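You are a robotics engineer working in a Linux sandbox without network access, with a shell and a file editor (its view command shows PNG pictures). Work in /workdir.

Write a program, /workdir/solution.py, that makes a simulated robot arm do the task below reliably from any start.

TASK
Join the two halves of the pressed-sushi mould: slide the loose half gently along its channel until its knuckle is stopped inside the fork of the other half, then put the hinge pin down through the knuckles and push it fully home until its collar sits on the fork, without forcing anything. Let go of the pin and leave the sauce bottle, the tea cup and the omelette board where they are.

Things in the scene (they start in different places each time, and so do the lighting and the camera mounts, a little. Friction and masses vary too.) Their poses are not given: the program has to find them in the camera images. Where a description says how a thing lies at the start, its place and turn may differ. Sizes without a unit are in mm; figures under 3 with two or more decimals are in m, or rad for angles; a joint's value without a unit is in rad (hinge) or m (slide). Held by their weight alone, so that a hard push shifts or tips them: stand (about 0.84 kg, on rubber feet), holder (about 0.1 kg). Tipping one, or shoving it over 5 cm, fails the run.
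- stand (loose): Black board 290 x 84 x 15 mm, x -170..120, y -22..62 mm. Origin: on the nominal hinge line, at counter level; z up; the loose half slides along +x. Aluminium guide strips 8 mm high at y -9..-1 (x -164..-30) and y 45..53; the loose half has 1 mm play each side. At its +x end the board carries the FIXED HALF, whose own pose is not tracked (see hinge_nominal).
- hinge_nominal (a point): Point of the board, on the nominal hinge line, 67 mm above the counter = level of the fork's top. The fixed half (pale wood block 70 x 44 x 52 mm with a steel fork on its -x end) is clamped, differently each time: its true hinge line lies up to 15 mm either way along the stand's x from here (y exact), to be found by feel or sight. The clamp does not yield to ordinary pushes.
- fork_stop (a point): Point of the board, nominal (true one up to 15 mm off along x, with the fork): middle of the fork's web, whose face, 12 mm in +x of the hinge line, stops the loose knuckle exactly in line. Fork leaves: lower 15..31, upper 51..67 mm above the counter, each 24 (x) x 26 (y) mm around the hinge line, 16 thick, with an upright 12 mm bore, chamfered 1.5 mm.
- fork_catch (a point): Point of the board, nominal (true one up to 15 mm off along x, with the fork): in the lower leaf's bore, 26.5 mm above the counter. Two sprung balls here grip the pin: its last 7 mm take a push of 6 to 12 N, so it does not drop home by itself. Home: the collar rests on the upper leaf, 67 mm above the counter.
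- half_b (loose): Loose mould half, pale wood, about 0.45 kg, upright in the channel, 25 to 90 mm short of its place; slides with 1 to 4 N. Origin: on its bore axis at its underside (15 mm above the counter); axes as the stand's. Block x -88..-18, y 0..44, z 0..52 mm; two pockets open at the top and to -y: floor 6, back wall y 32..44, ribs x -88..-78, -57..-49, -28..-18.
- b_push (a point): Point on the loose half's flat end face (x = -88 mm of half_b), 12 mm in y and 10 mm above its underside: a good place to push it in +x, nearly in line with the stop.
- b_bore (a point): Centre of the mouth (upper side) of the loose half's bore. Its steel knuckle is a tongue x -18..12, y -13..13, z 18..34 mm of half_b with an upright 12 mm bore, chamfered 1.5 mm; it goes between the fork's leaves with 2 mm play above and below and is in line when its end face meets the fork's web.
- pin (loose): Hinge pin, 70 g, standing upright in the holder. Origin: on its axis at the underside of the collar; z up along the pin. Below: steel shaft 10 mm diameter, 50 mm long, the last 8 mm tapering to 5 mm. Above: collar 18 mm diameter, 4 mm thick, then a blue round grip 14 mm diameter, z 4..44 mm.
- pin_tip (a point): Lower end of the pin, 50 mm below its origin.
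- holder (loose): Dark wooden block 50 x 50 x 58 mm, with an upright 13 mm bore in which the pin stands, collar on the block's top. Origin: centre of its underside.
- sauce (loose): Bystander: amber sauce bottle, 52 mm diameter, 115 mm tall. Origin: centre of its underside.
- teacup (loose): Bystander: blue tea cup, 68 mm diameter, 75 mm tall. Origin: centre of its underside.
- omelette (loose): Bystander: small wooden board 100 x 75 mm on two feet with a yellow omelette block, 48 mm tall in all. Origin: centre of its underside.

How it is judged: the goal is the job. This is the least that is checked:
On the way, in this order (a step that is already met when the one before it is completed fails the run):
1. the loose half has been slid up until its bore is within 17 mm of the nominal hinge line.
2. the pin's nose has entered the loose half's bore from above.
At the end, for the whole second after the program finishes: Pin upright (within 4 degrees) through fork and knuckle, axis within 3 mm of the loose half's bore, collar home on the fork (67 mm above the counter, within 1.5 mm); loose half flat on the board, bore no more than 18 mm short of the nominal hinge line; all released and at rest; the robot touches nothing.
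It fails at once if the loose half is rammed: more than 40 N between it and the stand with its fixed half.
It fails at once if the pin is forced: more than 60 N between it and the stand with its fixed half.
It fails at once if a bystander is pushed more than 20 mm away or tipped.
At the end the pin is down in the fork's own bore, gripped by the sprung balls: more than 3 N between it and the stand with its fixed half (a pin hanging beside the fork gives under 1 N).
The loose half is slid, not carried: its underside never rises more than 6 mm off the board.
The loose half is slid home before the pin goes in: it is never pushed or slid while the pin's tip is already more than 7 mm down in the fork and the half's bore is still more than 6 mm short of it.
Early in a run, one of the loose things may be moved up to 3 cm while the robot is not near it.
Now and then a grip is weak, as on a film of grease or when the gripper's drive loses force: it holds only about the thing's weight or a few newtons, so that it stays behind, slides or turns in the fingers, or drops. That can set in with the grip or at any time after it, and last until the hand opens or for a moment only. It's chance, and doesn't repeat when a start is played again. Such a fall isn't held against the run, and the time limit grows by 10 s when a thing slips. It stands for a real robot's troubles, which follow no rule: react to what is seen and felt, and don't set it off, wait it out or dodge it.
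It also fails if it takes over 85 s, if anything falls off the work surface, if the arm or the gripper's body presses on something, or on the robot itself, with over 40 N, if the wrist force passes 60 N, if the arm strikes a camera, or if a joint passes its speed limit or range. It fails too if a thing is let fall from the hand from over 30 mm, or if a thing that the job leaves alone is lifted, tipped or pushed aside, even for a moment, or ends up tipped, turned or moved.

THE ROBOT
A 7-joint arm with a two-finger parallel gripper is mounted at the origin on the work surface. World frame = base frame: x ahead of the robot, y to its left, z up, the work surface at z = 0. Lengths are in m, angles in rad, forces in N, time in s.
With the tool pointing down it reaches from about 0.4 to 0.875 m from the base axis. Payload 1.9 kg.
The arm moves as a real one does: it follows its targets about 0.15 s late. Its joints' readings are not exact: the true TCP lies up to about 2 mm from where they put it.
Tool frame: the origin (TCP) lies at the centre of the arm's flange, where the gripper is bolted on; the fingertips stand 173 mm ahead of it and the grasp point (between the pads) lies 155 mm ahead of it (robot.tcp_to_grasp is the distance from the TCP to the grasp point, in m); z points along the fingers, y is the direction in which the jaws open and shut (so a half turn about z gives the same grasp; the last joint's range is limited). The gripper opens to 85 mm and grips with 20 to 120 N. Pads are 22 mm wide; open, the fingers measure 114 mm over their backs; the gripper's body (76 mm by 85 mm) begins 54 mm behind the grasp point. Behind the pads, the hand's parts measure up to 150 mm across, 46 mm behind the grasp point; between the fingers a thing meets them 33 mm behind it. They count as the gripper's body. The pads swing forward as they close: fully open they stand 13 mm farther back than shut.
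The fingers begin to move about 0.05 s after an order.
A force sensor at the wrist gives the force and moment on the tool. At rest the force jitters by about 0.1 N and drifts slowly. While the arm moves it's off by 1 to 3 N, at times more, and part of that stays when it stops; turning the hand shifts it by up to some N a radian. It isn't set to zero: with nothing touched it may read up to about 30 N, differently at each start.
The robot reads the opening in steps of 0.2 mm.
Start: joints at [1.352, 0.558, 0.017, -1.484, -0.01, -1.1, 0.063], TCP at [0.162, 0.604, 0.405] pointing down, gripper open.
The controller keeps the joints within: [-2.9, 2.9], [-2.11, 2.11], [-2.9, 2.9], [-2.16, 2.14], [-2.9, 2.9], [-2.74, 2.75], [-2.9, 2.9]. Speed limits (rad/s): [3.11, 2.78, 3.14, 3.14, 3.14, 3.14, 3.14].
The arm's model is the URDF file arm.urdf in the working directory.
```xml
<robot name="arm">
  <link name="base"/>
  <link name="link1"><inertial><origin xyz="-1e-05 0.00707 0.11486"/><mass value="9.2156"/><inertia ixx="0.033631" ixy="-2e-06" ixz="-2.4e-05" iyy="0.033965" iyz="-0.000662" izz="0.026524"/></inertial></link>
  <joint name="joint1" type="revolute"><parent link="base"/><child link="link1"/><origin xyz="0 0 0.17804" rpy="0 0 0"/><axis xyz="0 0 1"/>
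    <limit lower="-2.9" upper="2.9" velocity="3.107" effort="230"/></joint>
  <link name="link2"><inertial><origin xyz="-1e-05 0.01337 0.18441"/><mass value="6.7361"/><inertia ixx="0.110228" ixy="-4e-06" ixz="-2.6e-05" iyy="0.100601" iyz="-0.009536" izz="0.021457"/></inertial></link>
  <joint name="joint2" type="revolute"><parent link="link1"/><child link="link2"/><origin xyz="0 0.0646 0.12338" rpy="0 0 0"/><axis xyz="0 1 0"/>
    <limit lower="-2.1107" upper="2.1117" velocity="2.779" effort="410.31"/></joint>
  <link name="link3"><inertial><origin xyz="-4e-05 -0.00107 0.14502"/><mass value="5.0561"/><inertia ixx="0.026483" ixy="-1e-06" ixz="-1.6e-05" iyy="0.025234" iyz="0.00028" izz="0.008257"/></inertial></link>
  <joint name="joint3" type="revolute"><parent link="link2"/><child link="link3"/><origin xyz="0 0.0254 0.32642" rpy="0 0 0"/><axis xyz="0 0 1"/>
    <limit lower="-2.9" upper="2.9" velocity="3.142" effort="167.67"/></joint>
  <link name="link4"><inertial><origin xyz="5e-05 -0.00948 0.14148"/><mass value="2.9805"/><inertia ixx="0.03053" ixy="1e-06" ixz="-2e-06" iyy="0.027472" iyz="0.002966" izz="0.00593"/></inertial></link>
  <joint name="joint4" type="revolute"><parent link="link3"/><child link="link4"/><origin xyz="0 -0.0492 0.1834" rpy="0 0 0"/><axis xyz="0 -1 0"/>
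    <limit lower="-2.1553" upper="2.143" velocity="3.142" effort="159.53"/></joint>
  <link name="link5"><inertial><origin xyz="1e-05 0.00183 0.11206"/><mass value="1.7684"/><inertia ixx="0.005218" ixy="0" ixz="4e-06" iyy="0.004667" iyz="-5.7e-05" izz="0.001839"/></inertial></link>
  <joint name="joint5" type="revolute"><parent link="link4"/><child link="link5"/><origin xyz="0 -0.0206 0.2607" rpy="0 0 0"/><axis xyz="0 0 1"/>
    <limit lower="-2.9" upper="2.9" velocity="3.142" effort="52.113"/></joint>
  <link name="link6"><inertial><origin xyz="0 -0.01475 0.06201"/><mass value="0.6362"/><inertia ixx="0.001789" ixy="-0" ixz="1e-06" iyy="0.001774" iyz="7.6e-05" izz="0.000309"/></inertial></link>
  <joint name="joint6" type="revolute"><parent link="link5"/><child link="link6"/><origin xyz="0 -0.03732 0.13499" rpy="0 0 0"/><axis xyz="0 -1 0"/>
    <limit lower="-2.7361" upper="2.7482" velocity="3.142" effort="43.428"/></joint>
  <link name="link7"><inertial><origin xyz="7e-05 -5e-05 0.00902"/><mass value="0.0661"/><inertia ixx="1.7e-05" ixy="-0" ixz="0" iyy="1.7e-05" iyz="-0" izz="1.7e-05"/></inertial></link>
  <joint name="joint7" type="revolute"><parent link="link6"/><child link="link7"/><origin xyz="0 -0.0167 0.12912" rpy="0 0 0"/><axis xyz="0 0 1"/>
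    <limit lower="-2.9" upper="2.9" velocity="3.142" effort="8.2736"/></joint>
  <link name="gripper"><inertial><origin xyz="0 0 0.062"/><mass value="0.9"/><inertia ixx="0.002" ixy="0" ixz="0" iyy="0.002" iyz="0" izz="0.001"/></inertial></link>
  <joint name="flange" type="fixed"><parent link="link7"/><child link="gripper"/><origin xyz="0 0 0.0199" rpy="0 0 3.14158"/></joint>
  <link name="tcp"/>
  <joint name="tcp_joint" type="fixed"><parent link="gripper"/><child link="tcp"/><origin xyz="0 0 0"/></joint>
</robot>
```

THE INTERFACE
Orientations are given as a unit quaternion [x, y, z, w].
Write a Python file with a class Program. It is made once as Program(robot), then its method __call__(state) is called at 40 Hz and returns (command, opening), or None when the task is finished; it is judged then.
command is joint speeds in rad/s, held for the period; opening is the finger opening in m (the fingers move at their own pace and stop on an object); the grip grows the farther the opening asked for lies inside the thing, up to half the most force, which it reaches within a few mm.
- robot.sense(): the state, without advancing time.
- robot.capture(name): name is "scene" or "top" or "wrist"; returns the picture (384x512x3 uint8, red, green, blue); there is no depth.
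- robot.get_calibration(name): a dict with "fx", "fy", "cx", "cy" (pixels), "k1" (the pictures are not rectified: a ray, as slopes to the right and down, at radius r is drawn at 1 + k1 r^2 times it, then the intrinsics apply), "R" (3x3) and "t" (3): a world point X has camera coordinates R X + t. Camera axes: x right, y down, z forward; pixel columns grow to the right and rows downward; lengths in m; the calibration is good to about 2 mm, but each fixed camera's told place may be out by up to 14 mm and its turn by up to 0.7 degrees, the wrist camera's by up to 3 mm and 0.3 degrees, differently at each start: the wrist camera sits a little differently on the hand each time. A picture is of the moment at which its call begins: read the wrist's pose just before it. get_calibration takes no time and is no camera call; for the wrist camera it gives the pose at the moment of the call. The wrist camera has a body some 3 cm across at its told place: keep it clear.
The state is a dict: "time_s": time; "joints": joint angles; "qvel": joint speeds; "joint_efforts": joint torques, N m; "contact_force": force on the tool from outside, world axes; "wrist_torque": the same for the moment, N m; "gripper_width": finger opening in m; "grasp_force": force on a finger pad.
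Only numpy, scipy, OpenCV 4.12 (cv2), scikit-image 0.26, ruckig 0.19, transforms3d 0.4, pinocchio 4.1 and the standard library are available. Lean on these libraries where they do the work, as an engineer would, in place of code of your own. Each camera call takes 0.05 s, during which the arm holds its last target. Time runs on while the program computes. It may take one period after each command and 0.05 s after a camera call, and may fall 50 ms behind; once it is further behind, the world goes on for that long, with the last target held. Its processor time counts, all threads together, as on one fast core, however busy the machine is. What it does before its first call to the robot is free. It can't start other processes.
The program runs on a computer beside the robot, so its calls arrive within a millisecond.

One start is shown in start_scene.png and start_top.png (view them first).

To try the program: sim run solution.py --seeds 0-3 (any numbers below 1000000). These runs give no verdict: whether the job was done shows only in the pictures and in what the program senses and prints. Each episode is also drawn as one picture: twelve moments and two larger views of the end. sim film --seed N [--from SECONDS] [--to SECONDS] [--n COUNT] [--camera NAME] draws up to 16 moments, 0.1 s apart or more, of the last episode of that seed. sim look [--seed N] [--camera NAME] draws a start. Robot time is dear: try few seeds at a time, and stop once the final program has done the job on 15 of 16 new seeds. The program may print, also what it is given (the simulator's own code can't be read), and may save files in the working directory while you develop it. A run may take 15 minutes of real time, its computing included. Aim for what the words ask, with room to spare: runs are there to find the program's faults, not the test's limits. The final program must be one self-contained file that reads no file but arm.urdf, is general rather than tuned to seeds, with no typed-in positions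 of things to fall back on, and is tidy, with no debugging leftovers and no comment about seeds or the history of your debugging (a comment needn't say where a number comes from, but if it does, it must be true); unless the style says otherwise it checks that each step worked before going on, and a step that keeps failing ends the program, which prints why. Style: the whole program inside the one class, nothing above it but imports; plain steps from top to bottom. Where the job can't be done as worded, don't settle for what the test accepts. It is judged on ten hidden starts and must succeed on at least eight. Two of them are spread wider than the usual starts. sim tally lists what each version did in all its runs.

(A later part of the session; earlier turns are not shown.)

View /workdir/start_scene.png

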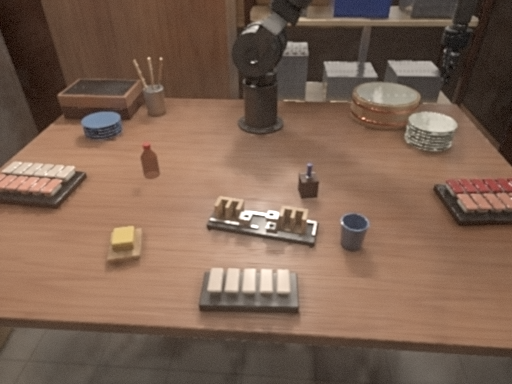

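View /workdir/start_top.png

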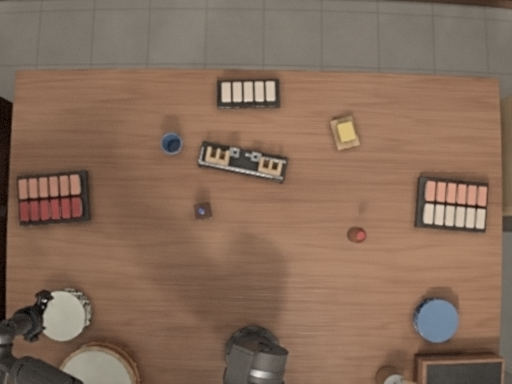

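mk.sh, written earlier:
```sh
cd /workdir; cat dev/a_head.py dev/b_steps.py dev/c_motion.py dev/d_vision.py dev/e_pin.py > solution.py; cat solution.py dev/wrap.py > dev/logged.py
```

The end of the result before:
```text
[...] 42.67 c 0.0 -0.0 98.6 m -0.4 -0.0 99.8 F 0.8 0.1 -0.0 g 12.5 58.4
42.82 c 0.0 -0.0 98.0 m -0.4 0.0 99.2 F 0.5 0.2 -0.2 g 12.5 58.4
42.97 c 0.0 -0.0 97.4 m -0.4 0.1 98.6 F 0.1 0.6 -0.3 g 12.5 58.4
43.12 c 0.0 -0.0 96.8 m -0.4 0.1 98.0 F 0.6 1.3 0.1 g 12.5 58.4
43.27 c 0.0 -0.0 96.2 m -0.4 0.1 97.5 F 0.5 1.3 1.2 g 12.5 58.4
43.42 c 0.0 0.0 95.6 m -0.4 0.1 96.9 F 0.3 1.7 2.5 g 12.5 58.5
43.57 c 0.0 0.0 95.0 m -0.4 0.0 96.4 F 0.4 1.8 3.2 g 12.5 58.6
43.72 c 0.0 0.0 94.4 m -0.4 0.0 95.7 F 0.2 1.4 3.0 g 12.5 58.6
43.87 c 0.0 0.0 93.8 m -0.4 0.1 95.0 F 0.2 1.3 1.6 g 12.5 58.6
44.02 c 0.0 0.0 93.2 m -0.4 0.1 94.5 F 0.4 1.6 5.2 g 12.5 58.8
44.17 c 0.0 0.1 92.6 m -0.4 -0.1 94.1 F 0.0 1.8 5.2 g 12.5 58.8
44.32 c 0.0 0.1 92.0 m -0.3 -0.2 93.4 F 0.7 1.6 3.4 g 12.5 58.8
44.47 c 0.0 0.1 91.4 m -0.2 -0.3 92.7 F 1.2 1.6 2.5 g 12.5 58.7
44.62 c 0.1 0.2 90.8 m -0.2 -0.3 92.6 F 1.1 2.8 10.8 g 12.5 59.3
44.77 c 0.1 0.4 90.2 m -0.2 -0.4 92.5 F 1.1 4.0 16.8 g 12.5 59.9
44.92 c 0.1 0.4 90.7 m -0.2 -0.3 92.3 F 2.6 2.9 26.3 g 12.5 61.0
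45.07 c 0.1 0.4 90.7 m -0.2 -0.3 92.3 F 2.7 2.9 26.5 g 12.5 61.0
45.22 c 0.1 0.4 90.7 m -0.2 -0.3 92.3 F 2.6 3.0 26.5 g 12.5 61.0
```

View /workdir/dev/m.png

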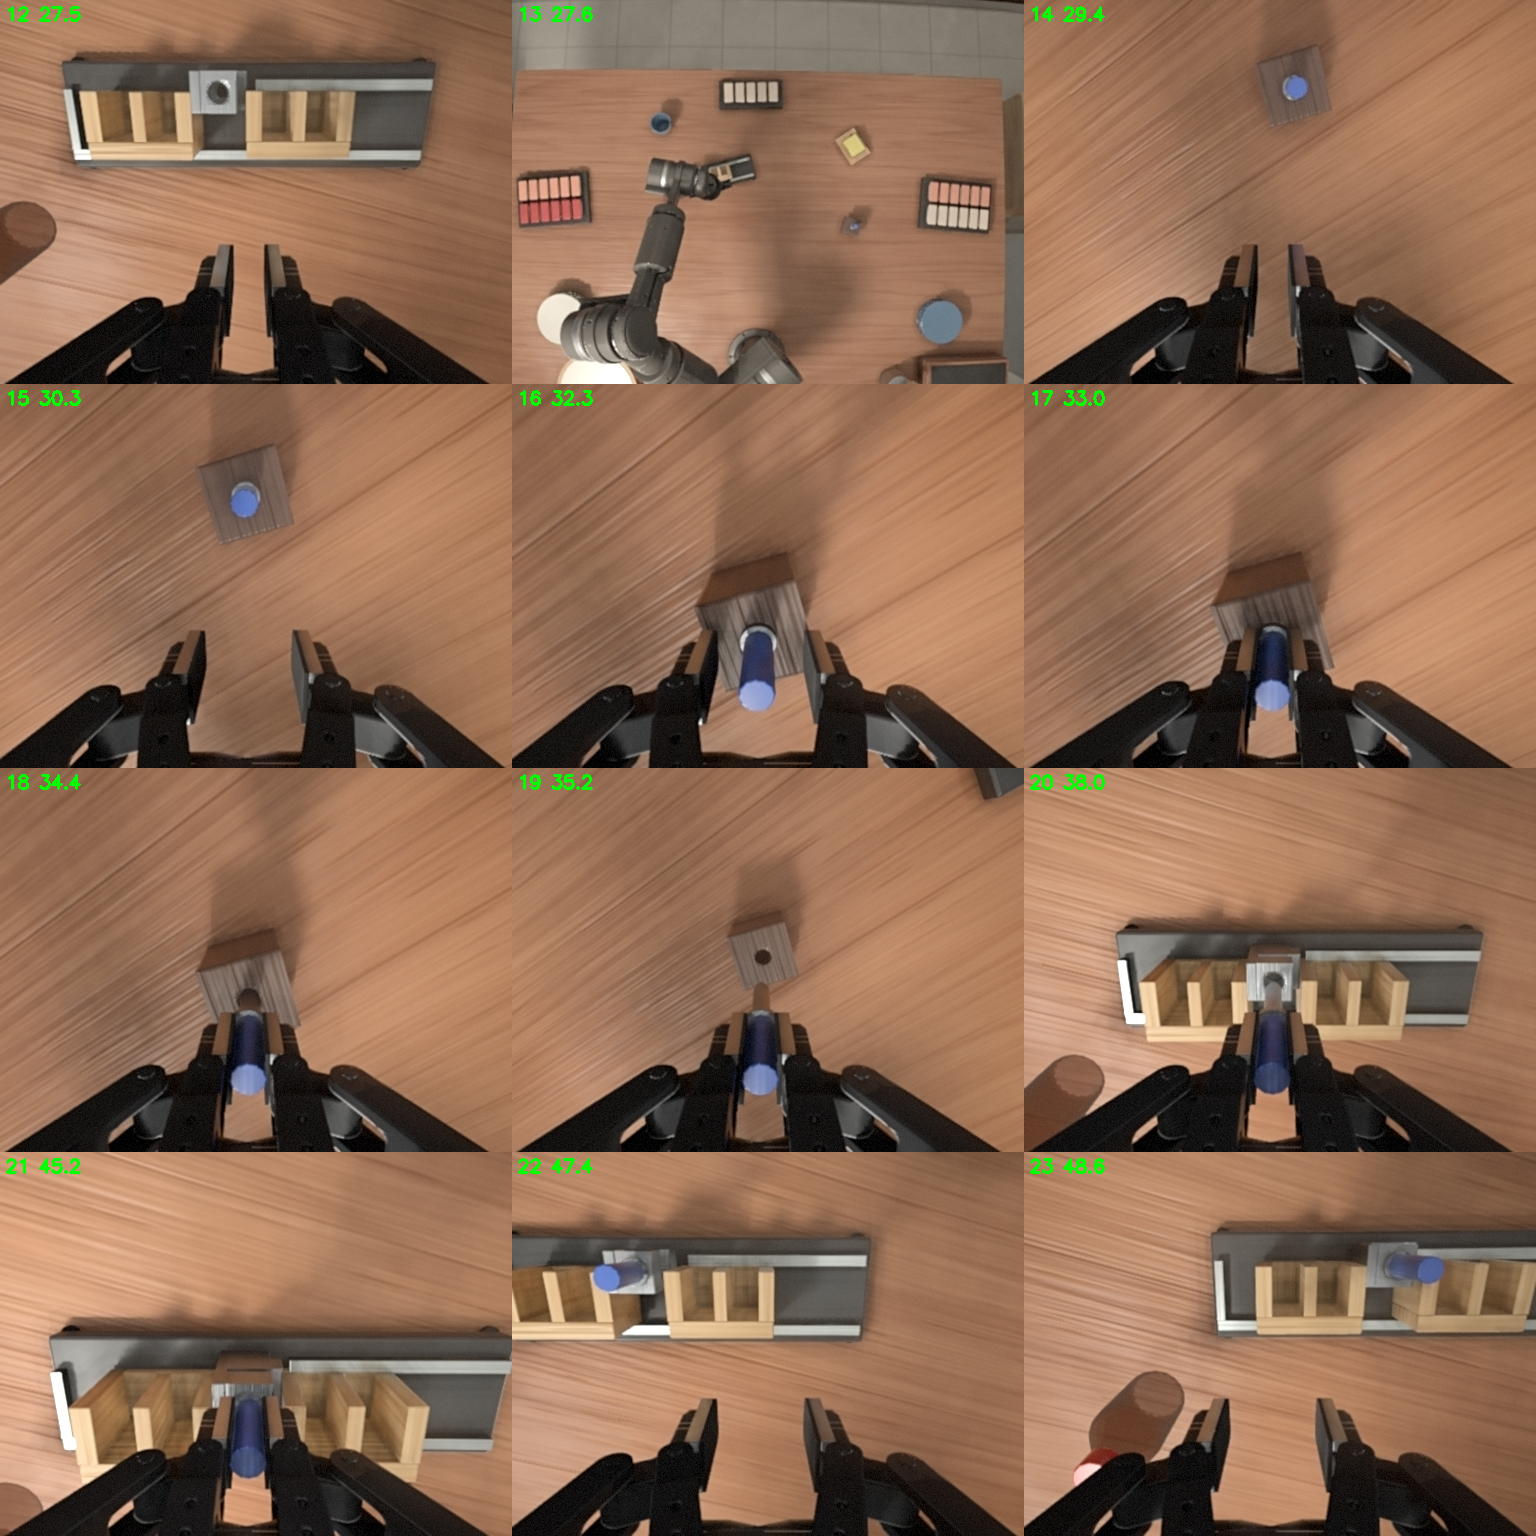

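```bash
cd /workdir; cat > dev/e_pin.py <<'E'
    # ---- Seeing the pin and the clutter ----

    def holder_spots(self):
        """Places in the overview that look like a blue dot on a dark block, likeliest first."""
        plan, grid = self.plan_view(self.overview, np.array([0.55, 0, 0.08]), (0.4, 0.6), 0.002)
        warmth = np.log((plan[..., 0] + 8) / (plan[..., 2] + 8))
        light = np.log(plan.mean(2) + 8)

        def ring(values, inner_mm, outer_mm):
            steps = np.arange(-outer_mm, outer_mm + 1, 2)
            radius = np.hypot(*np.meshgrid(steps, steps))
            kernel = (radius >= inner_mm) & (radius <= outer_mm)
            return cv2.filter2D(values, -1, kernel / kernel.sum())

        grip, block, counter = (ring(warmth, *radii) for radii in ((0, 6), (14, 22), (44, 56)))
        score = np.minimum.reduce([block - grip, (counter - grip) / 2, 2 * block,
                                   ring(light, 44, 56) - ring(light, 14, 22)])
        spots = []
        for _ in range(2):
            spots.append(grid[np.unravel_index(score.argmax(), score.shape)])
            score[np.linalg.norm(grid - spots[-1], axis=2) < 0.08] = -1
        return spots

    def obstacles(self):
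        """Rows (x, y, height): the mould, and whatever else in the overview is not counter."""
        plan, grid = self.plan_view(self.overview, np.array([0.55, 0, 0.05]), (0.42, 0.7), 0.008)
        tint = np.log((plan[..., ::2] + 8) / (plan[..., 1:2] + 8))
        tint -= median_filter(tint, (25, 25, 1))
        others = grid[np.linalg.norm(tint, axis=2) > 0.18] + self.overview_error
        local = (others - self.on_part(self.BOARD, [-0.025, 0.02, 0])) @ self.turn(self.mould[2])
        others = others[(abs(local[:, :2]) > [0.165, 0.062]).any(1)]
        others[:, 2] = np.where(np.linalg.norm(others[:, :2] - self.holder, axis=1) < 0.055,
                                self.HOLDER_TOP, self.TALLEST)
        mould = [self.on_part(part, self.part_edges(part)[::2, :3]) for part in range(3)]
        return np.vstack([others, *mould])

    def grip_outline(self, view, distance):
        """Outline of the pin's grip, if one is seen about this far off. The cup is a greener blue."""
        red, green, blue = cv2.split(cv2.GaussianBlur(view["image"], (0, 0), 0.8))
        indigo = np.minimum.reduce([blue - red, blue - green, blue + red - 2 * green]) > 12
        bluish = cv2.morphologyEx(np.uint8(blue - red > 0.08 * (blue + red + 40)),
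                                  cv2.MORPH_CLOSE, np.ones((5, 5), np.uint8))
        count, labels, stats, _ = cv2.connectedComponentsWithStats(bluish)
        pixel_mm2 = (1000 * distance / view["fx"]) ** 2
        area = stats[:, cv2.CC_STAT_AREA] * pixel_mm2
        indigo_area = np.bincount(labels[indigo], minlength=count) * pixel_mm2
        indigo_area[(area > 1500) | (indigo_area < 0.35 * area)] = 0
        if indigo_area.max() < 60:
            return None
        pixels = cv2.findNonZero(np.uint8(labels == indigo_area.argmax()))
        return cv2.convexHull(pixels)[:, 0].astype(float)

    def sight_grip(self, view, height):
        """Notes the grip's outline in view; returns its place, were it at this height, or None."""
        view["grip"] = self.grip_outline(view, view["eye"][2] - height)
        if view["grip"] is None:
            return None
        pixel = (view["grip"].min(0) + view["grip"].max(0)) / 2
        fit = least_squares(lambda xy: self.project(view, np.r_[xy, height]) - pixel, view["eye"][:2])
        return np.r_[fit.x, height]

    def fit_pin(self, views, placed, guess, spread):
        """Fits values so that the pin at placed(values) = (origin, axis) has the outlines seen."""
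        angles = np.linspace(0, 2 * np.pi, 24, endpoint=False)
        circle = np.c_[np.cos(angles), np.sin(angles)]

        def misses(values):
            origin, axis = placed(values[:-1])
            side = np.cross(axis, views[0]["eye"] - origin)
            side /= np.linalg.norm(side)
            rim = origin + 0.007 * circle @ [side, np.cross(axis, side)]
            rims = np.vstack([rim + 0.004 * axis, rim + 0.044 * axis])
            blur = values[-1]
            miss = [(self.project(view, rims) @ circle.T).max(0) + blur
                    - (view["grip"] @ circle.T).max(0) for view in views]
            return np.r_[self.soften(np.concatenate(miss), 1.5), (values[:-1] - guess) / spread, blur]

        fit = least_squares(misses, np.r_[guess, 0], x_scale=np.r_[spread, 1], max_nfev=40)
        self.dbg = fit.x[-1]
        return fit.x[:-1], fit.cost
E
cat > dev/t3.py <<'E'
import pickle,sys,time,numpy as np,cv2,pinocchio
exec(open('solution.py').read())
np.set_printoptions(precision=2,suppress=True,linewidth=200)
D=pickle.load(open('dev/run_s3.pkl','rb'))
V=[dict(v,hand=pinocchio.SE3(v['hand']),image=v['image'].astype(np.float32)) for v in D['views']]
P=Program.__new__(Program);P.mount_error=D['mount'];P.mould=D['mould']
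for k in range(17,22):
    v=V[k];v['grip']=P.grip_outline(v,.14);H=v['hand']
    def placed(x):
        a=np.array([-np.sin(x[2]),0,-np.cos(x[2])]);return H.act(np.array([x[0],0,x[1]])-.026*a),H.rotation@a
    t=time.time();x,c=P.fit_pin([v],placed,np.zeros(3),np.array([.0003,.01,.2]));print(k,x*[1000,1000,57.3],c,P.dbg,v['grip'].min(0),v['grip'].max(0),time.time()-t)
for ks in ([14,15],[14,15,16],[22,23]):
    for k in ks: p=P.sight_grip(V[k],.1);print(p*1000)
    x,c=P.fit_pin([V[k] for k in ks],lambda x:(x,np.array([0,0,1.])),p-[0,0,.04],np.ones(3)*.05);print(ks,x*1000,c,P.dbg)
print(P.mould*1000)
E
sh dev/mk.sh; python3 dev/t3.py
```

```text
17 [ 0.03  0.32 -5.07] 20.012561168926595 1.1189632299360666 [221. 247.] [268. 324.] 0.012003183364868164
18 [ 0.03 -0.04 -5.99] 30.285233400544918 1.1870684663148374 [221. 248.] [268. 324.] 0.015048742294311523
19 [ 0.03 -0.7  -5.95] 32.71222168233557 1.1903702329332089 [220. 248.] [268. 325.] 0.009818315505981445
20 [ 0.01  0.77 -4.24] 17.57161143433152 0.11978195483970935 [228. 247.] [267. 323.] 0.010514020919799805
21 [ 0.    0.98 -3.  ] 16.709336940177582 0.25100459796299057 [228. 246.] [268. 323.] 0.010280609130859375
[ 429.99 -303.4   100.  ]
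[ 430.33 -303.61  100.  ]
[14, 15] [ 429.85 -303.3    60.26] 7.710330491289005 -0.5433013444070383
[ 429.99 -303.4   100.  ]
[ 430.33 -303.61  100.  ]
[ 437.74 -309.13  100.  ]
[14, 15, 16] [ 429.31 -303.32   56.3 ] 28.532593589661467 -0.8370469941135479
[601.39 178.88 100.  ]
[601.48 182.97 100.  ]
[22, 23] [601.86 181.44  67.69] 40.345828682310476 -1.4110040743047203
[ 599.76  182.39 1852.18    6.33   -0.52   -0.86   -6.5 ]
```

```bash
cd /workdir; python3 - <<'E'
s=open('dev/e_pin.py').read()
s=s[:s.index("    def fit_pin")]+'''    def grip_pixels(self, view, origin, axis):
        """Where the two rims of the grip of a pin at origin, along axis, would be seen."""
        side = np.cross(axis, view["eye"] - origin)
        side /= np.linalg.norm(side)
        rim = origin + 0.007 * self.CIRCLE @ [side, np.cross(axis, side)]
        return self.project(view, np.vstack([rim + 0.004 * axis, rim + self.PIN_TOP * axis]))

    def fit_pin(self, views, middle, heading=0.0, slope=np.pi / 2, slack=1e-4):
        """The pin (origin, axis, cost) that fits the grip's outlines; upright unless given slack."""
        guess = np.r_[middle, heading, slope, 0]
        spread = np.array([0.05, 0.05, 0.05, slack, slack, 1])

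        def pin(values):
            axis = self.turn(values[3]) @ [np.cos(values[4]), 0, np.sin(values[4])]
            return values[:3] - self.GRIP_MIDDLE * axis, axis

        def misses(values):
            blur = values[5]
            miss = [(self.grip_pixels(view, *pin(values)) @ self.CIRCLE.T).max(0) + blur
                    - (view["grip"] @ self.CIRCLE.T).max(0) for view in views]
            return np.r_[self.soften(np.concatenate(miss), 3), (values - guess) / spread]

        fit = least_squares(misses, guess, x_scale=spread, max_nfev=40)
        return *pin(fit.x), fit.cost

    def fit_fallen_pin(self, views, middle):
        """Origin and axis of a pin that may lie any way; the shaft shows which end is which."""
        fits = [self.fit_pin(views, middle, heading, 0, 1) for heading in (0, 1, 2)]
        origin, axis, _ = min(fits, key=lambda fit: fit[2])
        side = 0.009 * np.cross(axis, self.UP) / np.linalg.norm(axis[:2])

        def shaft_contrast(pin):
            line = pin[0] - np.linspace(0.004, 0.042, 20)[:, None] * pin[1]
            contrast = 0
            for view in views:
                lines = np.array([line + share * side for share in (-1, -0.3, 0, 0.3, 1)])
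                left, *shaft, right = self.sample(view, self.project(view, lines))
                contrast += np.median(np.minimum(np.linalg.norm(shaft - left, axis=2),
                                                 np.linalg.norm(shaft - right, axis=2)).mean(0))
            return contrast

        return max((origin, axis), (origin + 2 * self.GRIP_MIDDLE * axis, -axis), key=shaft_contrast)

    def grip_rows(self, view):
        """First and last picture row of the grip between the pads, or None."""
        column = round(self.project(view, view["hand"].translation)[0])
        red, _, blue = view["image"][:, column - 6:column + 7].mean(1).T
        runs, _ = label(blue - red > 0.09 * (blue + red + 40))
        lengths = np.bincount(runs, weights=runs > 0)
        if lengths.max() < 25:
            return None
        return np.flatnonzero(runs == lengths.argmax())[[0, -1]]

    def pin_in_hand(self, slide=0.0, turn=0.0):
        """The pin (origin, axis) in the hand's frame, had it slid and turned so since the grasp."""
        origin, axis = self.grasped
        turned = pinocchio.rpy.rpyToMatrix(0.0, turn, 0.0) @ axis
        pivot = origin + (self.GRIP_AT - slide / 2) * axis
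        return pivot - (self.GRIP_AT + slide / 2) * turned, turned

    def measure_slip(self):
        """How far the pin has (slid, turned) in the fingers since the grasp; None if it is gone."""
        view = self.picture()
        rows = self.grip_rows(view)
        if rows is None or not self.holding():
            return None
        if abs(rows - self.grasped_rows).max() <= 2:
            return np.zeros(2)

        def rows_for(slip):
            origin, axis = self.pin_in_hand(*slip)
            pixels = self.grip_pixels(view, view["hand"].act(origin), view["hand"].rotation @ axis)
            return np.array([pixels[:, 1].min(), pixels[:, 1].max()])

        wanted = rows_for((0, 0)) + rows - self.grasped_rows
        spread = np.array([0.01, 0.1])
        return least_squares(lambda slip: np.r_[rows_for(slip) - wanted, slip / spread],
                             np.zeros(2), x_scale=spread).x
'''
open('dev/e_pin.py','w').write(s)

s=open('dev/a_head.py').read()
s=s.replace("from scipy.optimize","from scipy.ndimage import label, median_filter\nfrom scipy.optimize")
a=s.index("    FORK_TOP");b=s.index("    # Boxes")
s=s[:a]+'''    TALLEST = 0.115
    FORK_TOP = 0.067
    HOLDER_TOP = 0.058
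    SHAFT = 0.050
    PIN_TOP = 0.044             # this and the next two: up the pin from the collar's underside
    GRIP_MIDDLE = 0.024
    GRIP_AT = 0.026
    HOME_FORCE = 16.0           # more than the sprung balls can resist
    UP = np.array([0.0, 0.0, 1.0])
    CIRCLE = np.array([(np.cos(a), np.sin(a)) for a in np.radians(np.arange(0, 360, 15))])

    # Balls (x, y, z, radius) about the grasp point: fingers, linkage, body, camera, wrist.
    HAND_BALLS = np.array([
        (0, 20, 8, 13), (0, -20, 8, 13), (0, 22, -16, 16), (0, -22, -16, 16),
        (0, 38, -48, 24), (0, -38, -48, 24), (0, 0, -92, 45), (0, 0, -150, 45),
        (77, 0, -124, 24), (0, 0, -220, 50), (0, 0, -304, 90)]) / 1000

'''+s[b:]
a=s.index("    LOOSE_LOOK");b=s.index("    KNUCKLE_LOOK");s=s[:a]+s[b:]
s=s.replace("        self.steps = self.run()\n","""        self.overview = None                            # top picture with the arm out of the way
        self.overview_error = np.zeros(3)
        self.holder = None
        self.grasped = None                             # the pin in the hand's frame when gripped
        self.grasped_rows = None                        # and its rows in the wrist picture then
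        self.steps = self.run()
""")
open('dev/a_head.py','w').write(s)

s=open('dev/d_vision.py').read()
s=s.replace("        up = np.array([0.0, 0.0, 1.0])\n","        up = self.UP\n")
s=s.replace('''            for angle in np.linspace(0, 2 * np.pi, 20, endpoint=False):
                cos, sin = np.cos(angle), np.sin(angle)
                rows.append((6 * cos, 6 * sin, throat, cos, sin, 0, 0))
''','''            rows += [(6 * cos, 6 * sin, throat, cos, sin, 0, 0) for cos, sin in self.CIRCLE]
''')
a=s.index("        hits = np.reshape")
s=s[:a]+'''        hits = np.reshape([(abs(miss) < 1).sum() for miss in misses(values)], (-1, 3))
        expected = np.reshape([pair[-1] for pair in pairs], (-1, 3))
        self.dbg = (np.round(hits / np.maximum(expected, 1), 2).tolist(), expected.tolist())
        agreed = (hits > 0.5 * expected) | (expected < 40)
        return bool((agreed.all(0) & (expected.max(0) >= 40))[self.FIXED:].all())

'''
s=s.replace("Returns whether enough of each half's edges lie where the fit puts them.","Returns whether, in every picture, most edges of both halves lie where the fit puts them.")
open('dev/d_vision.py','w').write(s)

s=open('dev/c_motion.py').read()
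s=s[:s.index("    def move")]+'''    @staticmethod
    def between(start, goal, share):
        """A pose on the way from start to goal, arcing about the base."""
        start, goal = (np.r_[np.hypot(p[0], p[1]), np.arctan2(p[1], p[0]), p[2:]] for p in (start, goal))
        radius, bearing, *rest = start + share * (goal - start)
        return np.array([radius * np.cos(bearing), radius * np.sin(bearing), *rest])

    def joint_path(self, *goals):
        """The joints now and at ten even stages of the way to each goal in turn."""
        path = [self.joints]
        for start, goal in zip((self.pose, *goals), goals):
            for share in np.linspace(0.1, 1, 10):
                path.append(self.solve(self.between(start, goal, share), path[-1], 3))
        return np.array(path)

    def reachable(self, *goals):
        path = self.joint_path(*goals)
        limits = self.model.upperPositionLimit - 0.03
        limits[5] = 2.2         # keeps the wrist camera away from the forearm
        return bool((abs(path) < limits).all() and abs(np.diff(path, axis=0)).max() < 0.6
                    and np.linalg.norm(self.hand(path[-1]).translation - goals[-1][:3]) < 0.001)

    def clearance(self, pose, obstacles):
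        """Least gap between the hand at pose and obstacles, or the counter (fingers excepted)."""
        frame = self.frame(pose)
        centres = self.HAND_BALLS[:, :3] @ frame.rotation.T + frame.translation
        apart = centres[:, None] - obstacles
        apart[..., 2] = np.maximum(apart[..., 2], 0)
        gaps = np.linalg.norm(apart, axis=2).min(1)
        gaps[4:] = np.minimum(gaps[4:], centres[4:, 2])
        return gaps - self.HAND_BALLS[:, 3]

    def best_pose(self, poses, penalties):
        """Of poses that can be reached from above, the one with most room for least penalty."""
        obstacles = self.obstacles()
        gaps = np.array([self.clearance(pose, obstacles) for pose in poses])
        crowding = np.exp(-gaps / 0.015).sum(1)
        for index in np.argsort(crowding + penalties):
            if gaps[index].min() > 0 and self.reachable(self.above(poses[index]), poses[index]):
                return poses[index]
        raise self.Failed("there is no room or reach to handle the pin as it lies")

    @staticmethod
    def above(pose, height=TRAVEL_Z):
        return np.array([*pose[:2], height, *pose[3:]])

    def move(self, goal, speed=0.4):
        """Smooth move through free space. Returns the last place where the hand held something."""
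        start, elbow, held_at = self.pose, self.joints[2], self.pose[:3]
        distance = np.linalg.norm(start[:3] - goal[:3])
        swing = 10 * abs(np.diff(self.joint_path(goal), axis=0)).max()
        seconds = max(distance / speed, 2.4 * distance ** 0.5, 1.875 * swing / self.JOINT_SPEED, 0.1)
        for t in np.linspace(0, 1, round(seconds / self.PERIOD) + 1)[1:]:
            share = t ** 3 * (10 - 15 * t + 6 * t * t)
            self.trim *= 0.95
            yield from self.step(self.between(start, goal, share), elbow + share * (self.ELBOW - elbow))
            if self.holding():
                held_at = self.hand().translation
        return held_at

    def look_at(self, point, yaw, height):
        """Wrist picture with the camera nearly straight above point."""
        place = point[:2] - 0.06 * self.turn(yaw)[:2, 0]
        radius = np.linalg.norm(place)
        yield from self.move([*place * np.clip(radius, 0.36, 0.78) / radius, height, yaw, 0])
        yield from self.wait(0.25)
        return self.picture()

    def creep(self, direction, distance, speed, limit, yielding=False):
        """Goes straight on for distance; stops and returns True if the resistance grows by limit.

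        The hand keeps to the line or, if yielding, gives way to sideways force.
        """
        zero = np.mean(self.forces, axis=0)
        for _ in range(round(distance / speed / self.PERIOD)):
            force = np.mean(self.forces[-3:], axis=0) - zero
            lag = self.pose[:3] - self.hand().translation
            if -force @ direction > limit:
                excess = (lag + self.trim) @ direction
                yield from self.step(self.pose - np.r_[excess * direction, 0, 0])
                return True
            velocity = speed * direction
            if yielding:
                across = force - (force @ direction) * direction
                velocity += np.clip(0.001 * (across - np.clip(across, -1.2, 1.2)), -0.005, 0.005)
            else:
                across = lag - (lag @ direction) * direction
                self.trim = np.clip(self.trim + 0.04 * across, -0.002, 0.002)
            yield from self.step(self.pose + np.r_[velocity * self.PERIOD, 0, 0])
        return False

    def lower(self, height, speed, limit, yielding=False):
        return (yield from self.creep(-self.UP, self.pose[2] - height, speed, limit, yielding))

    def holding(self):
        return self.opening == 0 and self.state["gripper_width"] > 0.006

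'''
s=s.replace('"""Least gap between the hand at pose and obstacles, or the counter (fingers excepted)."""','"""Gap from each of the hand\'s balls to the obstacles and, fingers excepted, the counter."""')
open('dev/c_motion.py','w').write(s)
E
cat > dev/b_steps.py <<'E'
    # ---- The job ----

    def run(self):
        yield from self.locate_mould()
        yield from self.slide_half_home()
        spots = self.holder_spots()
        for _ in range(5):
            origin, axis = yield from self.find_pin(spots)
            if axis[2] > 0.95 and np.linalg.norm(origin[:2] - self.mould[:2]) < 0.008:
                seated = yield from self.press_pin(origin)
            elif (yield from self.pick_pin(origin, axis)):
                seated = yield from self.insert_pin()
            else:
                seated = False
            if seated and (yield from self.hinge_looks_pinned()):
                print("The hinge is pinned.")
                return
            print("The pin is not home yet; looking for it again.")
            spots = [self.pin_last_at]
        raise self.Failed("the pin could not be brought home")

    def locate_mould(self):
        """Finds the mould; views at three turns of the hand also calibrate the wrist camera."""
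        for _ in range(3):
            self.overview = self.picture("top")
            _, origin, yaw = self.match(self.overview, self.STAND_LOOK, np.array([0.55, 0, 0.04]),
                                        (0.42, 0.42), np.radians(np.arange(0, 180, 6)), 5)
            middle = origin + self.turn(yaw) @ self.BOARD_MIDDLE
            self.mould[:3] = *origin[:2], yaw
            view = yield from self.look_at(middle, self.facing(), self.TRAVEL_Z)
            self.mould = self.rough_mould(view, middle, yaw)
            if self.fit_mould([view]):
                views = []
                for yaw in (self.bearing(middle) - 1, self.bearing(middle) + 1, self.facing()):
                    views.append((yield from self.look_at_mould(yaw)))
                if self.fit_mould(views, calibrate=True):
                    self.overview_error = self.on_part(self.BOARD, self.BOARD_MIDDLE) - middle
                    return
            print("The mould was not seen clearly or has moved; looking again.")
            self.mount_error = np.zeros(6)
            yield from self.move(self.parking)
        raise self.Failed("the mould was not found")

    def slide_half_home(self):
        """Pushes on the middle rib, a finger in each pocket, so the hand stays over the board."""
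        for stop_force in (2.0, 3.0, 5.0):
            along = self.turn(self.mould[2])[:, 0]
            pose = np.r_[self.on_part(self.LOOSE, [-0.053, 0.011, 0.054]), self.facing(), 0]
            self.opening = 0.014
            yield from self.move(self.above(pose, 0.14))
            yield from self.move(self.above(pose, 0.094))
            yield from self.wait(0.25)
            if not (yield from self.lower(pose[2], 0.025, 6)):
                self.opening, slack = 0.011, 0.0015
                yield from self.wait(0.3)
                if not (yield from self.creep(along, slack - self.mould[4] - 0.003, 0.025, 9)):
                    yield from self.wait(0.15)
                    yield from self.creep(along, 0.0045, 0.004, stop_force)
                yield from self.wait(0.2)
                reached = (self.hand().translation - pose[:3]) @ along - slack
                self.mould[4] = min(self.mould[4] + max(reached, 0), 0)
                self.opening = 0.015
                yield from self.wait(0.15)
                yield from self.creep(self.UP, 0.03, 0.05, 8)
            yield from self.move(self.above(self.pose, 0.14))
            self.refit_mould((yield from self.look_at_mould(self.facing())))
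            if self.mould[4] > -0.0013:
                return
            print("The loose half stopped short; pushing again.")
        raise self.Failed("the loose half does not slide home")

    def find_pin(self, spots):
        """The pin's origin and axis. Looks above the spots first, then all over from higher up."""
        self.opening = 0.036
        places = [(spot, self.TRAVEL_Z) for spot in spots] + [(spots[0], 0.38)]
        places += [(self.turn(bearing) @ [0.55, 0, 0], 0.38) for bearing in (0.7, 0.0, -0.7)]
        for place, height in places:
            first = yield from self.look_at(place, self.bearing(place), height)
            place = self.sight_grip(first, 0.07)
            if place is None:
                continue
            yaw, views = self.bearing(place), []
            for aside in (0.035, -0.035):
                view = yield from self.look_at(place + self.turn(yaw) @ [0, aside, 0], yaw, 0.17)
                if self.sight_grip(view, 0.07) is not None:
                    views.append(view)
            if len(views) < 2:
                continue
            origin, axis, _ = self.fit_pin(views, place)
            if origin[2] < self.HOLDER_TOP - 0.01 or not self.at_a_bore(origin):
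                origin, axis = self.fit_fallen_pin(views, origin + self.GRIP_MIDDLE * axis)
            elif np.linalg.norm(origin[:2] - self.mould[:2]) > 0.03:
                origin[2] = self.HOLDER_TOP
                self.holder = origin[:2]
            self.pin_last_at = origin
            return origin, axis
        raise self.Failed("the pin was not found")

    def at_a_bore(self, point):
        """Whether a pin could stand at point: in the hinge, or in the holder, if that is known."""
        return self.holder is None or min(
            np.linalg.norm(point[:2] - bore) for bore in (self.holder, self.mould[:2])) < 0.025

    def pick_pin(self, origin, axis):
        """Grips the pin and lifts it clear; returns whether it came along."""
        pose = self.grasp_pose(origin, axis)
        standing = axis[2] > 0.95
        if not standing:
            yield from self.move(self.above(pose))
        yield from self.move(self.above(pose, pose[2] + 0.055))
        yield from self.wait(0.2)
        if standing:
            blocked = yield from self.lower(pose[2], 0.05, 7)
        else:
            blocked = yield from self.lower(pose[2] + 0.008, 0.03, 6)
            if not blocked and (yield from self.lower(pose[2], 0.008, 4)):
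                yield from self.move(self.above(self.pose, self.pose[2] + 0.002))
        if not blocked:
            yield from self.wait(0.3)
            self.opening = 0.0
            yield from self.wait(0.45)
            view = self.picture()
            self.grasped_rows = self.grip_rows(view)
            if self.holding() and self.grasped_rows is not None:
                centred = np.array([1, 0, 1])       # the jaws bring the pin into their mid-plane
                self.grasped = (view["hand"].actInv(origin) * centred,
                                axis @ view["hand"].rotation * centred)
                if (yield from self.lift_pin()):
                    return True
        yield from self.let_go()
        return False

    def grasp_pose(self, origin, axis):
        """A standing pin is gripped from above; a fallen one aslant, so it can be turned upright."""
        point = origin + self.GRIP_AT * axis
        if axis[2] > 0.95:
            return np.r_[point, self.bearing(point), 0]
        poses, penalties = [], []
        for yaw in self.bearing(axis) + np.pi * np.arange(-2, 3):
            lean = np.arctan2(axis @ self.turn(yaw)[:, 0], axis[2])
            for share in (0.25, 0.33, 0.42, 0.5, 0.58):
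                tilt = share * lean
                pad_corner = 0.0185 * np.cos(tilt) + 0.011 * abs(np.sin(tilt))
                poses.append(np.r_[point[:2], max(point[2], pad_corner + 0.001), yaw, tilt])
                penalties.append(4 * abs(share - 0.5) + 0.1 * abs(yaw - self.pose[3]))
        return self.best_pose(poses, penalties)

    def lift_pin(self):
        """Lifts a little and checks the grip; a pin that slips is set back, else raised clear."""
        height = self.pose[2]
        stuck = yield from self.creep(self.UP, 0.025, 0.04, 8)
        yield from self.wait(0.15)
        slip = self.measure_slip()
        if slip is None:
            return False
        if stuck or abs(slip[0]) > 0.003 or self.state["grasp_force"] < 15:
            yield from self.lower(height + max(slip[0], 0), 0.02, 4)
            yield from self.wait(0.2)
            return False
        yield from self.creep(self.UP, 0.03, 0.06, 8)
        yield from self.move(self.above(self.pose))
        return self.holding()

    def pose_over_hinge(self, slip, yaw):
        """The hand pose, at this yaw, that has the held pin upright and home."""
        origin, axis = self.pin_in_hand(*slip)
        pose = np.array([0, 0, 0, yaw, np.arctan2(-axis[0], -axis[2])])
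        pose[:3] = np.r_[self.mould[:2], self.FORK_TOP] - self.frame(pose).act(origin)
        return pose

    def carry_pin(self):
        """Brings the pin's tip just above the fork, allowing for slip on the way.

        Returns the hand pose that has the pin home, or None if the pin was lost.
        """
        yaw = self.facing()
        if abs(self.pose_over_hinge((0, 0), yaw)[4]) > 0.3:
            yaws = yaw + np.radians(np.arange(-180, 181, 15))
            yaw = self.best_pose([self.pose_over_hinge((0, 0), each) for each in yaws],
                                 0.1 * abs(yaws - self.pose[3]))[3]
        for tip_above in (0.07, 0.025, 0.008):
            slip = self.measure_slip()
            if slip is None:
                return None
            home = self.pose_over_hinge(slip, yaw)
            self.pin_last_at = yield from self.move(self.above(home, home[2] + self.SHAFT + tip_above))
            yield from self.wait(0.25)
            if tip_above > 0.05 and abs(home[4]) < 0.1:
                self.refit_mould(self.picture())
                if self.mould[4] < -0.003:
                    raise self.Failed("the loose half has left the fork")
        return home

    def insert_pin(self):
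        """Feeds the held pin into the hinge and lets go; returns whether it was felt to seat."""
        home = yield from self.carry_pin()
        if home is None:
            return False
        forward = self.turn(home[3])[:2, 0]         # the pin's place is least sure this way
        for offset in (0, 0.005, -0.005, 0.01, -0.01):
            start = np.r_[home[:2] + offset * forward, home[2] + self.SHAFT + 0.008, home[3:]]
            if offset:
                yield from self.move(start)
                yield from self.wait(0.25)
            if not (yield from self.lower(home[2] + self.SHAFT - 0.012, 0.012, 6, yielding=True)):
                break
            print("The pin's tip missed the bore; trying beside it.")
            yield from self.move(self.above(self.pose, start[2]))
            slip = self.measure_slip()
            if slip is None:
                return False
            home = self.pose_over_hinge(slip, home[3])
        else:
            raise self.Failed("the pin does not enter the fork")

        seated = False
        if not (yield from self.lower(home[2] + 0.009, 0.02, 10, yielding=True)):
            stopped = yield from self.lower(home[2] - 0.004, 0.005, self.HOME_FORCE, yielding=True)
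            slip = self.measure_slip()
            if stopped and slip is not None:
                collar = self.hand().act(self.pin_in_hand(*slip)[0])
                seated = not slip.any() and abs(collar[2] - self.FORK_TOP) < 0.002
        yield from self.let_go()
        return seated

    def press_pin(self, origin):
        """Pushes a pin standing in the hinge down with shut fingertips; returns whether it seated."""
        reach = self.PIN_TOP + 0.0183               # collar to grasp point, fingertips on the pin
        pose = np.r_[self.mould[:2], max(origin[2], self.FORK_TOP) + reach, self.facing(), 0]
        self.opening = 0.001
        yield from self.move(self.above(pose, max(self.pose[2], pose[2] + 0.02)))
        yield from self.move(self.above(pose, pose[2] + 0.01))
        yield from self.wait(0.3)
        stopped = yield from self.lower(self.FORK_TOP + reach - 0.006, 0.006, self.HOME_FORCE)
        seated = stopped and abs(self.hand().translation[2] - reach - self.FORK_TOP) < 0.003
        yield from self.move(self.above(self.pose, self.pose[2] + 0.04))
        return seated

    def let_go(self):
        """Opens the fingers and draws them straight up, off the pin."""
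        self.opening = 0.036
        yield from self.wait(0.4)
        yield from self.move(self.above(self.pose, max(self.pose[2] + 0.07, 0.16)), 0.15)

    def hinge_looks_pinned(self):
        view = yield from self.look_at(self.mould, self.facing(), 0.17)
        top = self.sight_grip(view, self.FORK_TOP + self.PIN_TOP)
        return top is not None and np.linalg.norm(top[:2] - self.mould[:2]) < 0.008

    def refit_mould(self, view):
        """Brings the mould up to date from one picture, searching anew if it has moved."""
        middle, yaw = self.on_part(self.BOARD, self.BOARD_MIDDLE), self.mould[2]
        if not self.fit_mould([view]):
            self.mould = self.rough_mould(view, middle, yaw)
            if not self.fit_mould([view]):
                self.mould[4:] = 0                  # a knuckle inside the fork cannot be matched
                if not self.fit_mould([view]):
                    raise self.Failed("the mould is no longer seen")

    def look_at_mould(self, yaw):
        return (yield from self.look_at(self.on_part(self.FIXED, [-0.02, 0.015, 0]), yaw, 0.17))

    def facing(self):
        """Hand yaw with the jaws opening along the channel and the camera away from the base."""
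        bearing = self.bearing(self.mould)
        return bearing + (self.mould[2] - bearing) % np.pi - np.pi / 2

    @staticmethod
    def bearing(point):
        return np.arctan2(point[1], point[0])

E
python3 - <<'E'
import re
def sub(f,*p):
    s=open(f).read()
    for a,b in zip(p[::2],p[1::2]):
        assert a in s,a; s=s.replace(a,b)
    open(f,'w').write(s)
sub('dev/a_head.py',"    UP =","    BOARD_MIDDLE = np.array([-0.025, 0.02, 0.0])\n    UP =","        self.holder = None\n","        self.holder = None\n        self.pin_last_at = None\n")
sub('dev/d_vision.py',"+ self.turn(way) @ [0.025, -0.02, 0]","- self.turn(way) @ self.BOARD_MIDDLE")
sub('dev/e_pin.py',"[-0.025, 0.02, 0]","self.BOARD_MIDDLE")
open('dev/wrap.py','a').write('''
def _gen(name):
    def f(s,*a,**k):
        t=s.state['time_s'];r=yield from getattr(Base,name)(s,*a,**k)
        if name!='creep' or r: print('%.1f-%.1f'%(t,s.state['time_s']),name,a[1:] if name=='creep' else '',r,'z=%.1f'%(s.hand().translation[2]*1e3))
        return r
    setattr(Program,name,f)
for n in 'creep find_pin pick_pin insert_pin press_pin'.split(): _gen(n)
def _ms(s):
    r=Base.measure_slip(s)
    if r is None or r.any() or s.state['grasp_force']<40: print('%.1f SLIP'%s.state['time_s'],r,s.grasped_rows,s.state['grasp_force'])
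    return r
Program.measure_slip=_ms
''')
E
sh dev/mk.sh; sim run dev/logged.py --seeds 2-5
```

```text
seed 2: ran (52.66 s, 0.46 s of it while the program computed)
  peaks (forces smoothed over 0.04 s; joint_speed as a share of its limit): {'wrist_N': 20.21, 'joint_speed': 0.64}
  printed:
    tag 5212
    2.5 fit True [ 589.1   -6.6 1331.2   -3.6  -53.2    0.1  -12.7]  ([[0.83, 0.72, 0.89]], [[248, 180, 175]])
    7.4 fit True [ 592.4   -6.7 1331.1   -2.7  -53.4   -0.    -5.3] [ 0.1  2.9  1.7 -0.5  0.5 -0.2] ([[0.89, 0.78, 0.64], [0.84, 0.83, 0.84], [0.77, 0.88, 0.87]], [[166, 167, 149], [141, 119, 127], [249, 170, 175]])
    13.2-14.0 creep (0.0045, 0.004, 2.0) True z=54.0
    16.5 fit True [ 592.5   -6.8 1331.5   -2.9   -0.6    0.6   -1.5]  ([[0.77, 0.88, 0.92]], [[245, 170, 133]])
    16.5-20.1 find_pin  (array([0.4971, 0.3787, 0.058 ]), array([ 0., -0.,  1.])) z=170.5
    23.7 SLIP [ 0.0222 -0.0031] [246 321] 2.5917746499180794
    20.1-25.1 pick_pin  False z=170.9
    The pin is not home yet; looking for it again.
    25.1-27.8 find_pin  (array([0.4971, 0.3789, 0.058 ]), array([ 0., -0.,  1.])) z=170.5
    27.8-32.6 pick_pin  True z=205.7
    34.4 fit True [ 592.2   -7.4 1328.1   -4.1   -0.6    0.4   -0.7]  ([[0.55, 0.93, 0.91]], [[110, 177, 139]])
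    34.4 SLIP [-0.0057 -0.2705] [246 322] 58.35985779762268
    39.0-41.3 creep (np.float64(0.012900000000000328), 0.005, 16.0, True) True z=93.6
    41.3 SLIP [-0.0079 -0.3329] [246 322] 60.34067630767822
    32.6-42.4 insert_pin  False z=158.0
    The pin is not home yet; looking for it again.
    42.4-45.1 find_pin  (array([ 0.5937, -0.005 ,  0.0768]), array([ 0., -0.,  1.])) z=169.8
    46.4-50.0 creep (np.float64(0.025794967694076937), 0.006, 16.0, False) True z=130.3
    45.1-50.5 press_pin  True z=159.4
    The hinge is pinned.
seed 3: ran (44.24 s, 0.44 s of it while the program computed)
  peaks (forces smoothed over 0.04 s; joint_speed as a share of its limit): {'wrist_N': 21.9, 'joint_speed': 0.64}
  printed:
    tag 9694
    2.4 fit True [ 475.3   26.2 1625.7   12.8  -48.8   -0.3    2.4]  ([[0.79, 0.8, 0.84]], [[237, 178, 193]])
    7.3 fit True [ 476.5   25.  1625.5   12.9  -48.1   -0.2    3.4] [-0.9  1.1 -0.6 -0.8  0.3  0.1] ([[0.63, 0.9, 0.74], [0.7, 0.8, 0.83], [0.74, 0.82, 0.85]], [[139, 143, 116], [161, 149, 142], [237, 170, 175]])
    12.9-13.8 creep (0.0045, 0.004, 2.0) True z=54.0
    16.2 fit True [ 476.6   25.  1626.2   12.9   -0.5   -0.9   -5.6]  ([[0.68, 0.86, 0.89]], [[258, 170, 142]])
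    16.2-20.4 find_pin  (array([0.5265, 0.3606, 0.058 ]), array([-0.,  0.,  1.])) z=170.9
    20.4-25.2 pick_pin  True z=205.7
    26.9 fit True [ 476.7   24.4 1623.4   11.6   -0.5   -0.6    0.8]  ([[0.54, 0.94, 0.95]], [[104, 177, 124]])
    27.0 SLIP [ 0.0012 -0.0288] [244 321] 58.362892270088196
    27.8 SLIP [ 0.0017 -0.0383] [244 321] 58.36193561553955
    31.5-33.9 creep (np.float64(0.012900000000000328), 0.005, 16.0, True) True z=93.9
    33.9 SLIP [ 0.0017 -0.0383] [244 321] 60.484217405319214
    25.2-35.0 insert_pin  False z=153.2
    The pin is not home yet; looking for it again.
    35.0-37.7 find_pin  (array([0.4775, 0.0219, 0.0709]), array([ 0., -0.,  1.])) z=170.0
    39.1-41.6 creep (np.float64(0.019857489787577315), 0.006, 16.0, False) True z=130.4
    37.7-42.0 press_pin  True z=158.5
    The hinge is pinned.
seed 4: ran (45.61 s, 0.43 s of it while the program computed)
  peaks (forces smoothed over 0.04 s; joint_speed as a share of its limit): {'wrist_N': 19.86, 'joint_speed': 0.64}
  printed:
    tag 6297
    2.2 fit True [ 542.3  143.2 1326.9   -3.9  -64.2    0.    -2.6]  ([[0.61, 0.88, 0.85]], [[226, 178, 183]])
    7.2 fit True [ 542.6  142.8 1328.1   -2.8  -65.8   -0.4   -9.7] [-0.8 -0.1  2.7  0.3  0.2 -0.4] ([[0.7, 0.82, 0.79], [0.78, 0.79, 0.83], [0.71, 0.79, 0.91]], [[198, 178, 163], [121, 104, 103], [230, 170, 175]])
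    13.6-14.5 creep (0.0045, 0.004, 2.0) True z=54.0
    17.0 fit True [ 542.6  142.7 1328.    -2.2   -0.4    0.2    0.8]  ([[0.76, 0.75, 0.98]], [[262, 170, 133]])
    17.0-20.6 find_pin  (array([ 0.5063, -0.2919,  0.058 ]), array([0., 0., 1.])) z=170.4
    23.4-24.0 creep (0.025, 0.04, 8) True z=98.9
    20.6-26.2 pick_pin  False z=153.5
    The pin is not home yet; looking for it again.
    26.2-28.9 find_pin  (array([ 0.5092, -0.2925,  0.058 ]), array([0., 0., 1.])) z=170.1
    28.9-33.7 pick_pin  True z=205.9
    35.5 fit True [ 542.3  141.9 1325.2   -2.4   -0.6    0.2    2.8]  ([[0.57, 0.95, 0.96]], [[110, 177, 123]])
    40.1-42.4 creep (np.float64(0.012900000000000356), 0.005, 16.0, True) True z=93.6
    33.7-43.4 insert_pin  True z=155.5
    The hinge is pinned.
seed 5: ran (58.12 s, 0.47 s of it while the program computed)
  peaks (forces smoothed over 0.04 s; joint_speed as a share of its limit): {'wrist_N': 46.73, 'joint_speed': 0.65}
  printed:
    tag 6053
    2.3 fit True [ 547.   128.3 1446.    13.1  -48.     0.    -2.9]  ([[0.69, 0.95, 0.84]], [[234, 188, 183]])
    7.2 fit True [ 545.9  129.2 1445.7   14.   -48.8    0.1   -3.5] [ 0.9 -0.7  0.9  2.7 -1.6 -1.1] ([[0.72, 0.78, 0.77], [0.75, 0.83, 0.85], [0.75, 0.89, 0.85]], [[180, 169, 172], [134, 107, 125], [205, 170, 175]])
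    12.8-13.7 creep (0.0045, 0.004, 2.0) True z=54.0
    16.1 fit True [ 545.9  129.2 1445.3   14.1   -0.3    0.    -2.6]  ([[0.77, 0.9, 0.97]], [[260, 170, 133]])
    16.1-19.7 find_pin  (array([ 0.4168, -0.2508,  0.058 ]), array([ 0., -0.,  1.])) z=169.9
    23.3 SLIP [-0.0154 -0.5079] [237 311] 58.58063042163849
    19.7-25.9 pick_pin  False z=148.6
    The pin is not home yet; looking for it again.
    25.9-28.6 find_pin  (array([ 0.4176, -0.2511,  0.058 ]), array([0., 0., 1.])) z=169.9
    31.3-31.7 creep (0.025, 0.04, 8) True z=87.9
    28.6-33.3 pick_pin  False z=150.5
    The pin is not home yet; looking for it again.
    33.3-36.0 find_pin  (array([ 0.4164, -0.2514,  0.058 ]), array([0., 0., 1.])) z=169.9
    38.8-39.1 creep (0.025, 0.04, 8) True z=86.8
    36.0-40.6 pick_pin  False z=149.8
    The pin is not home yet; looking for it again.
    40.6-43.3 find_pin  (array([ 0.4151, -0.252 ,  0.058 ]), array([ 0., -0.,  1.])) z=170.2
    46.9 SLIP [-0.0127 -0.411 ] [237 311] 58.374701142311096
    43.3-49.5 pick_pin  False z=149.2
    The pin is not home yet; looking for it again.
    49.5-52.2 find_pin  (array([ 0.4148, -0.2531,  0.058 ]), array([ 0., -0.,  1.])) z=170.2
    55.0-55.3 creep (0.025, 0.04, 8) True z=86.5
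    52.2-56.8 pick_pin  False z=149.7
    The pin is not home yet; looking for it again.
    Giving up: the pin could not be brought home
seed 2 drawn, picture: /workdir/pics/film_10_2.png
seed 3 drawn, picture: /workdir/pics/film_10_3.png
seed 4 drawn, picture: /workdir/pics/film_10_4.png
seed 5 drawn, picture: /workdir/pics/film_10_5.png
4 run
```

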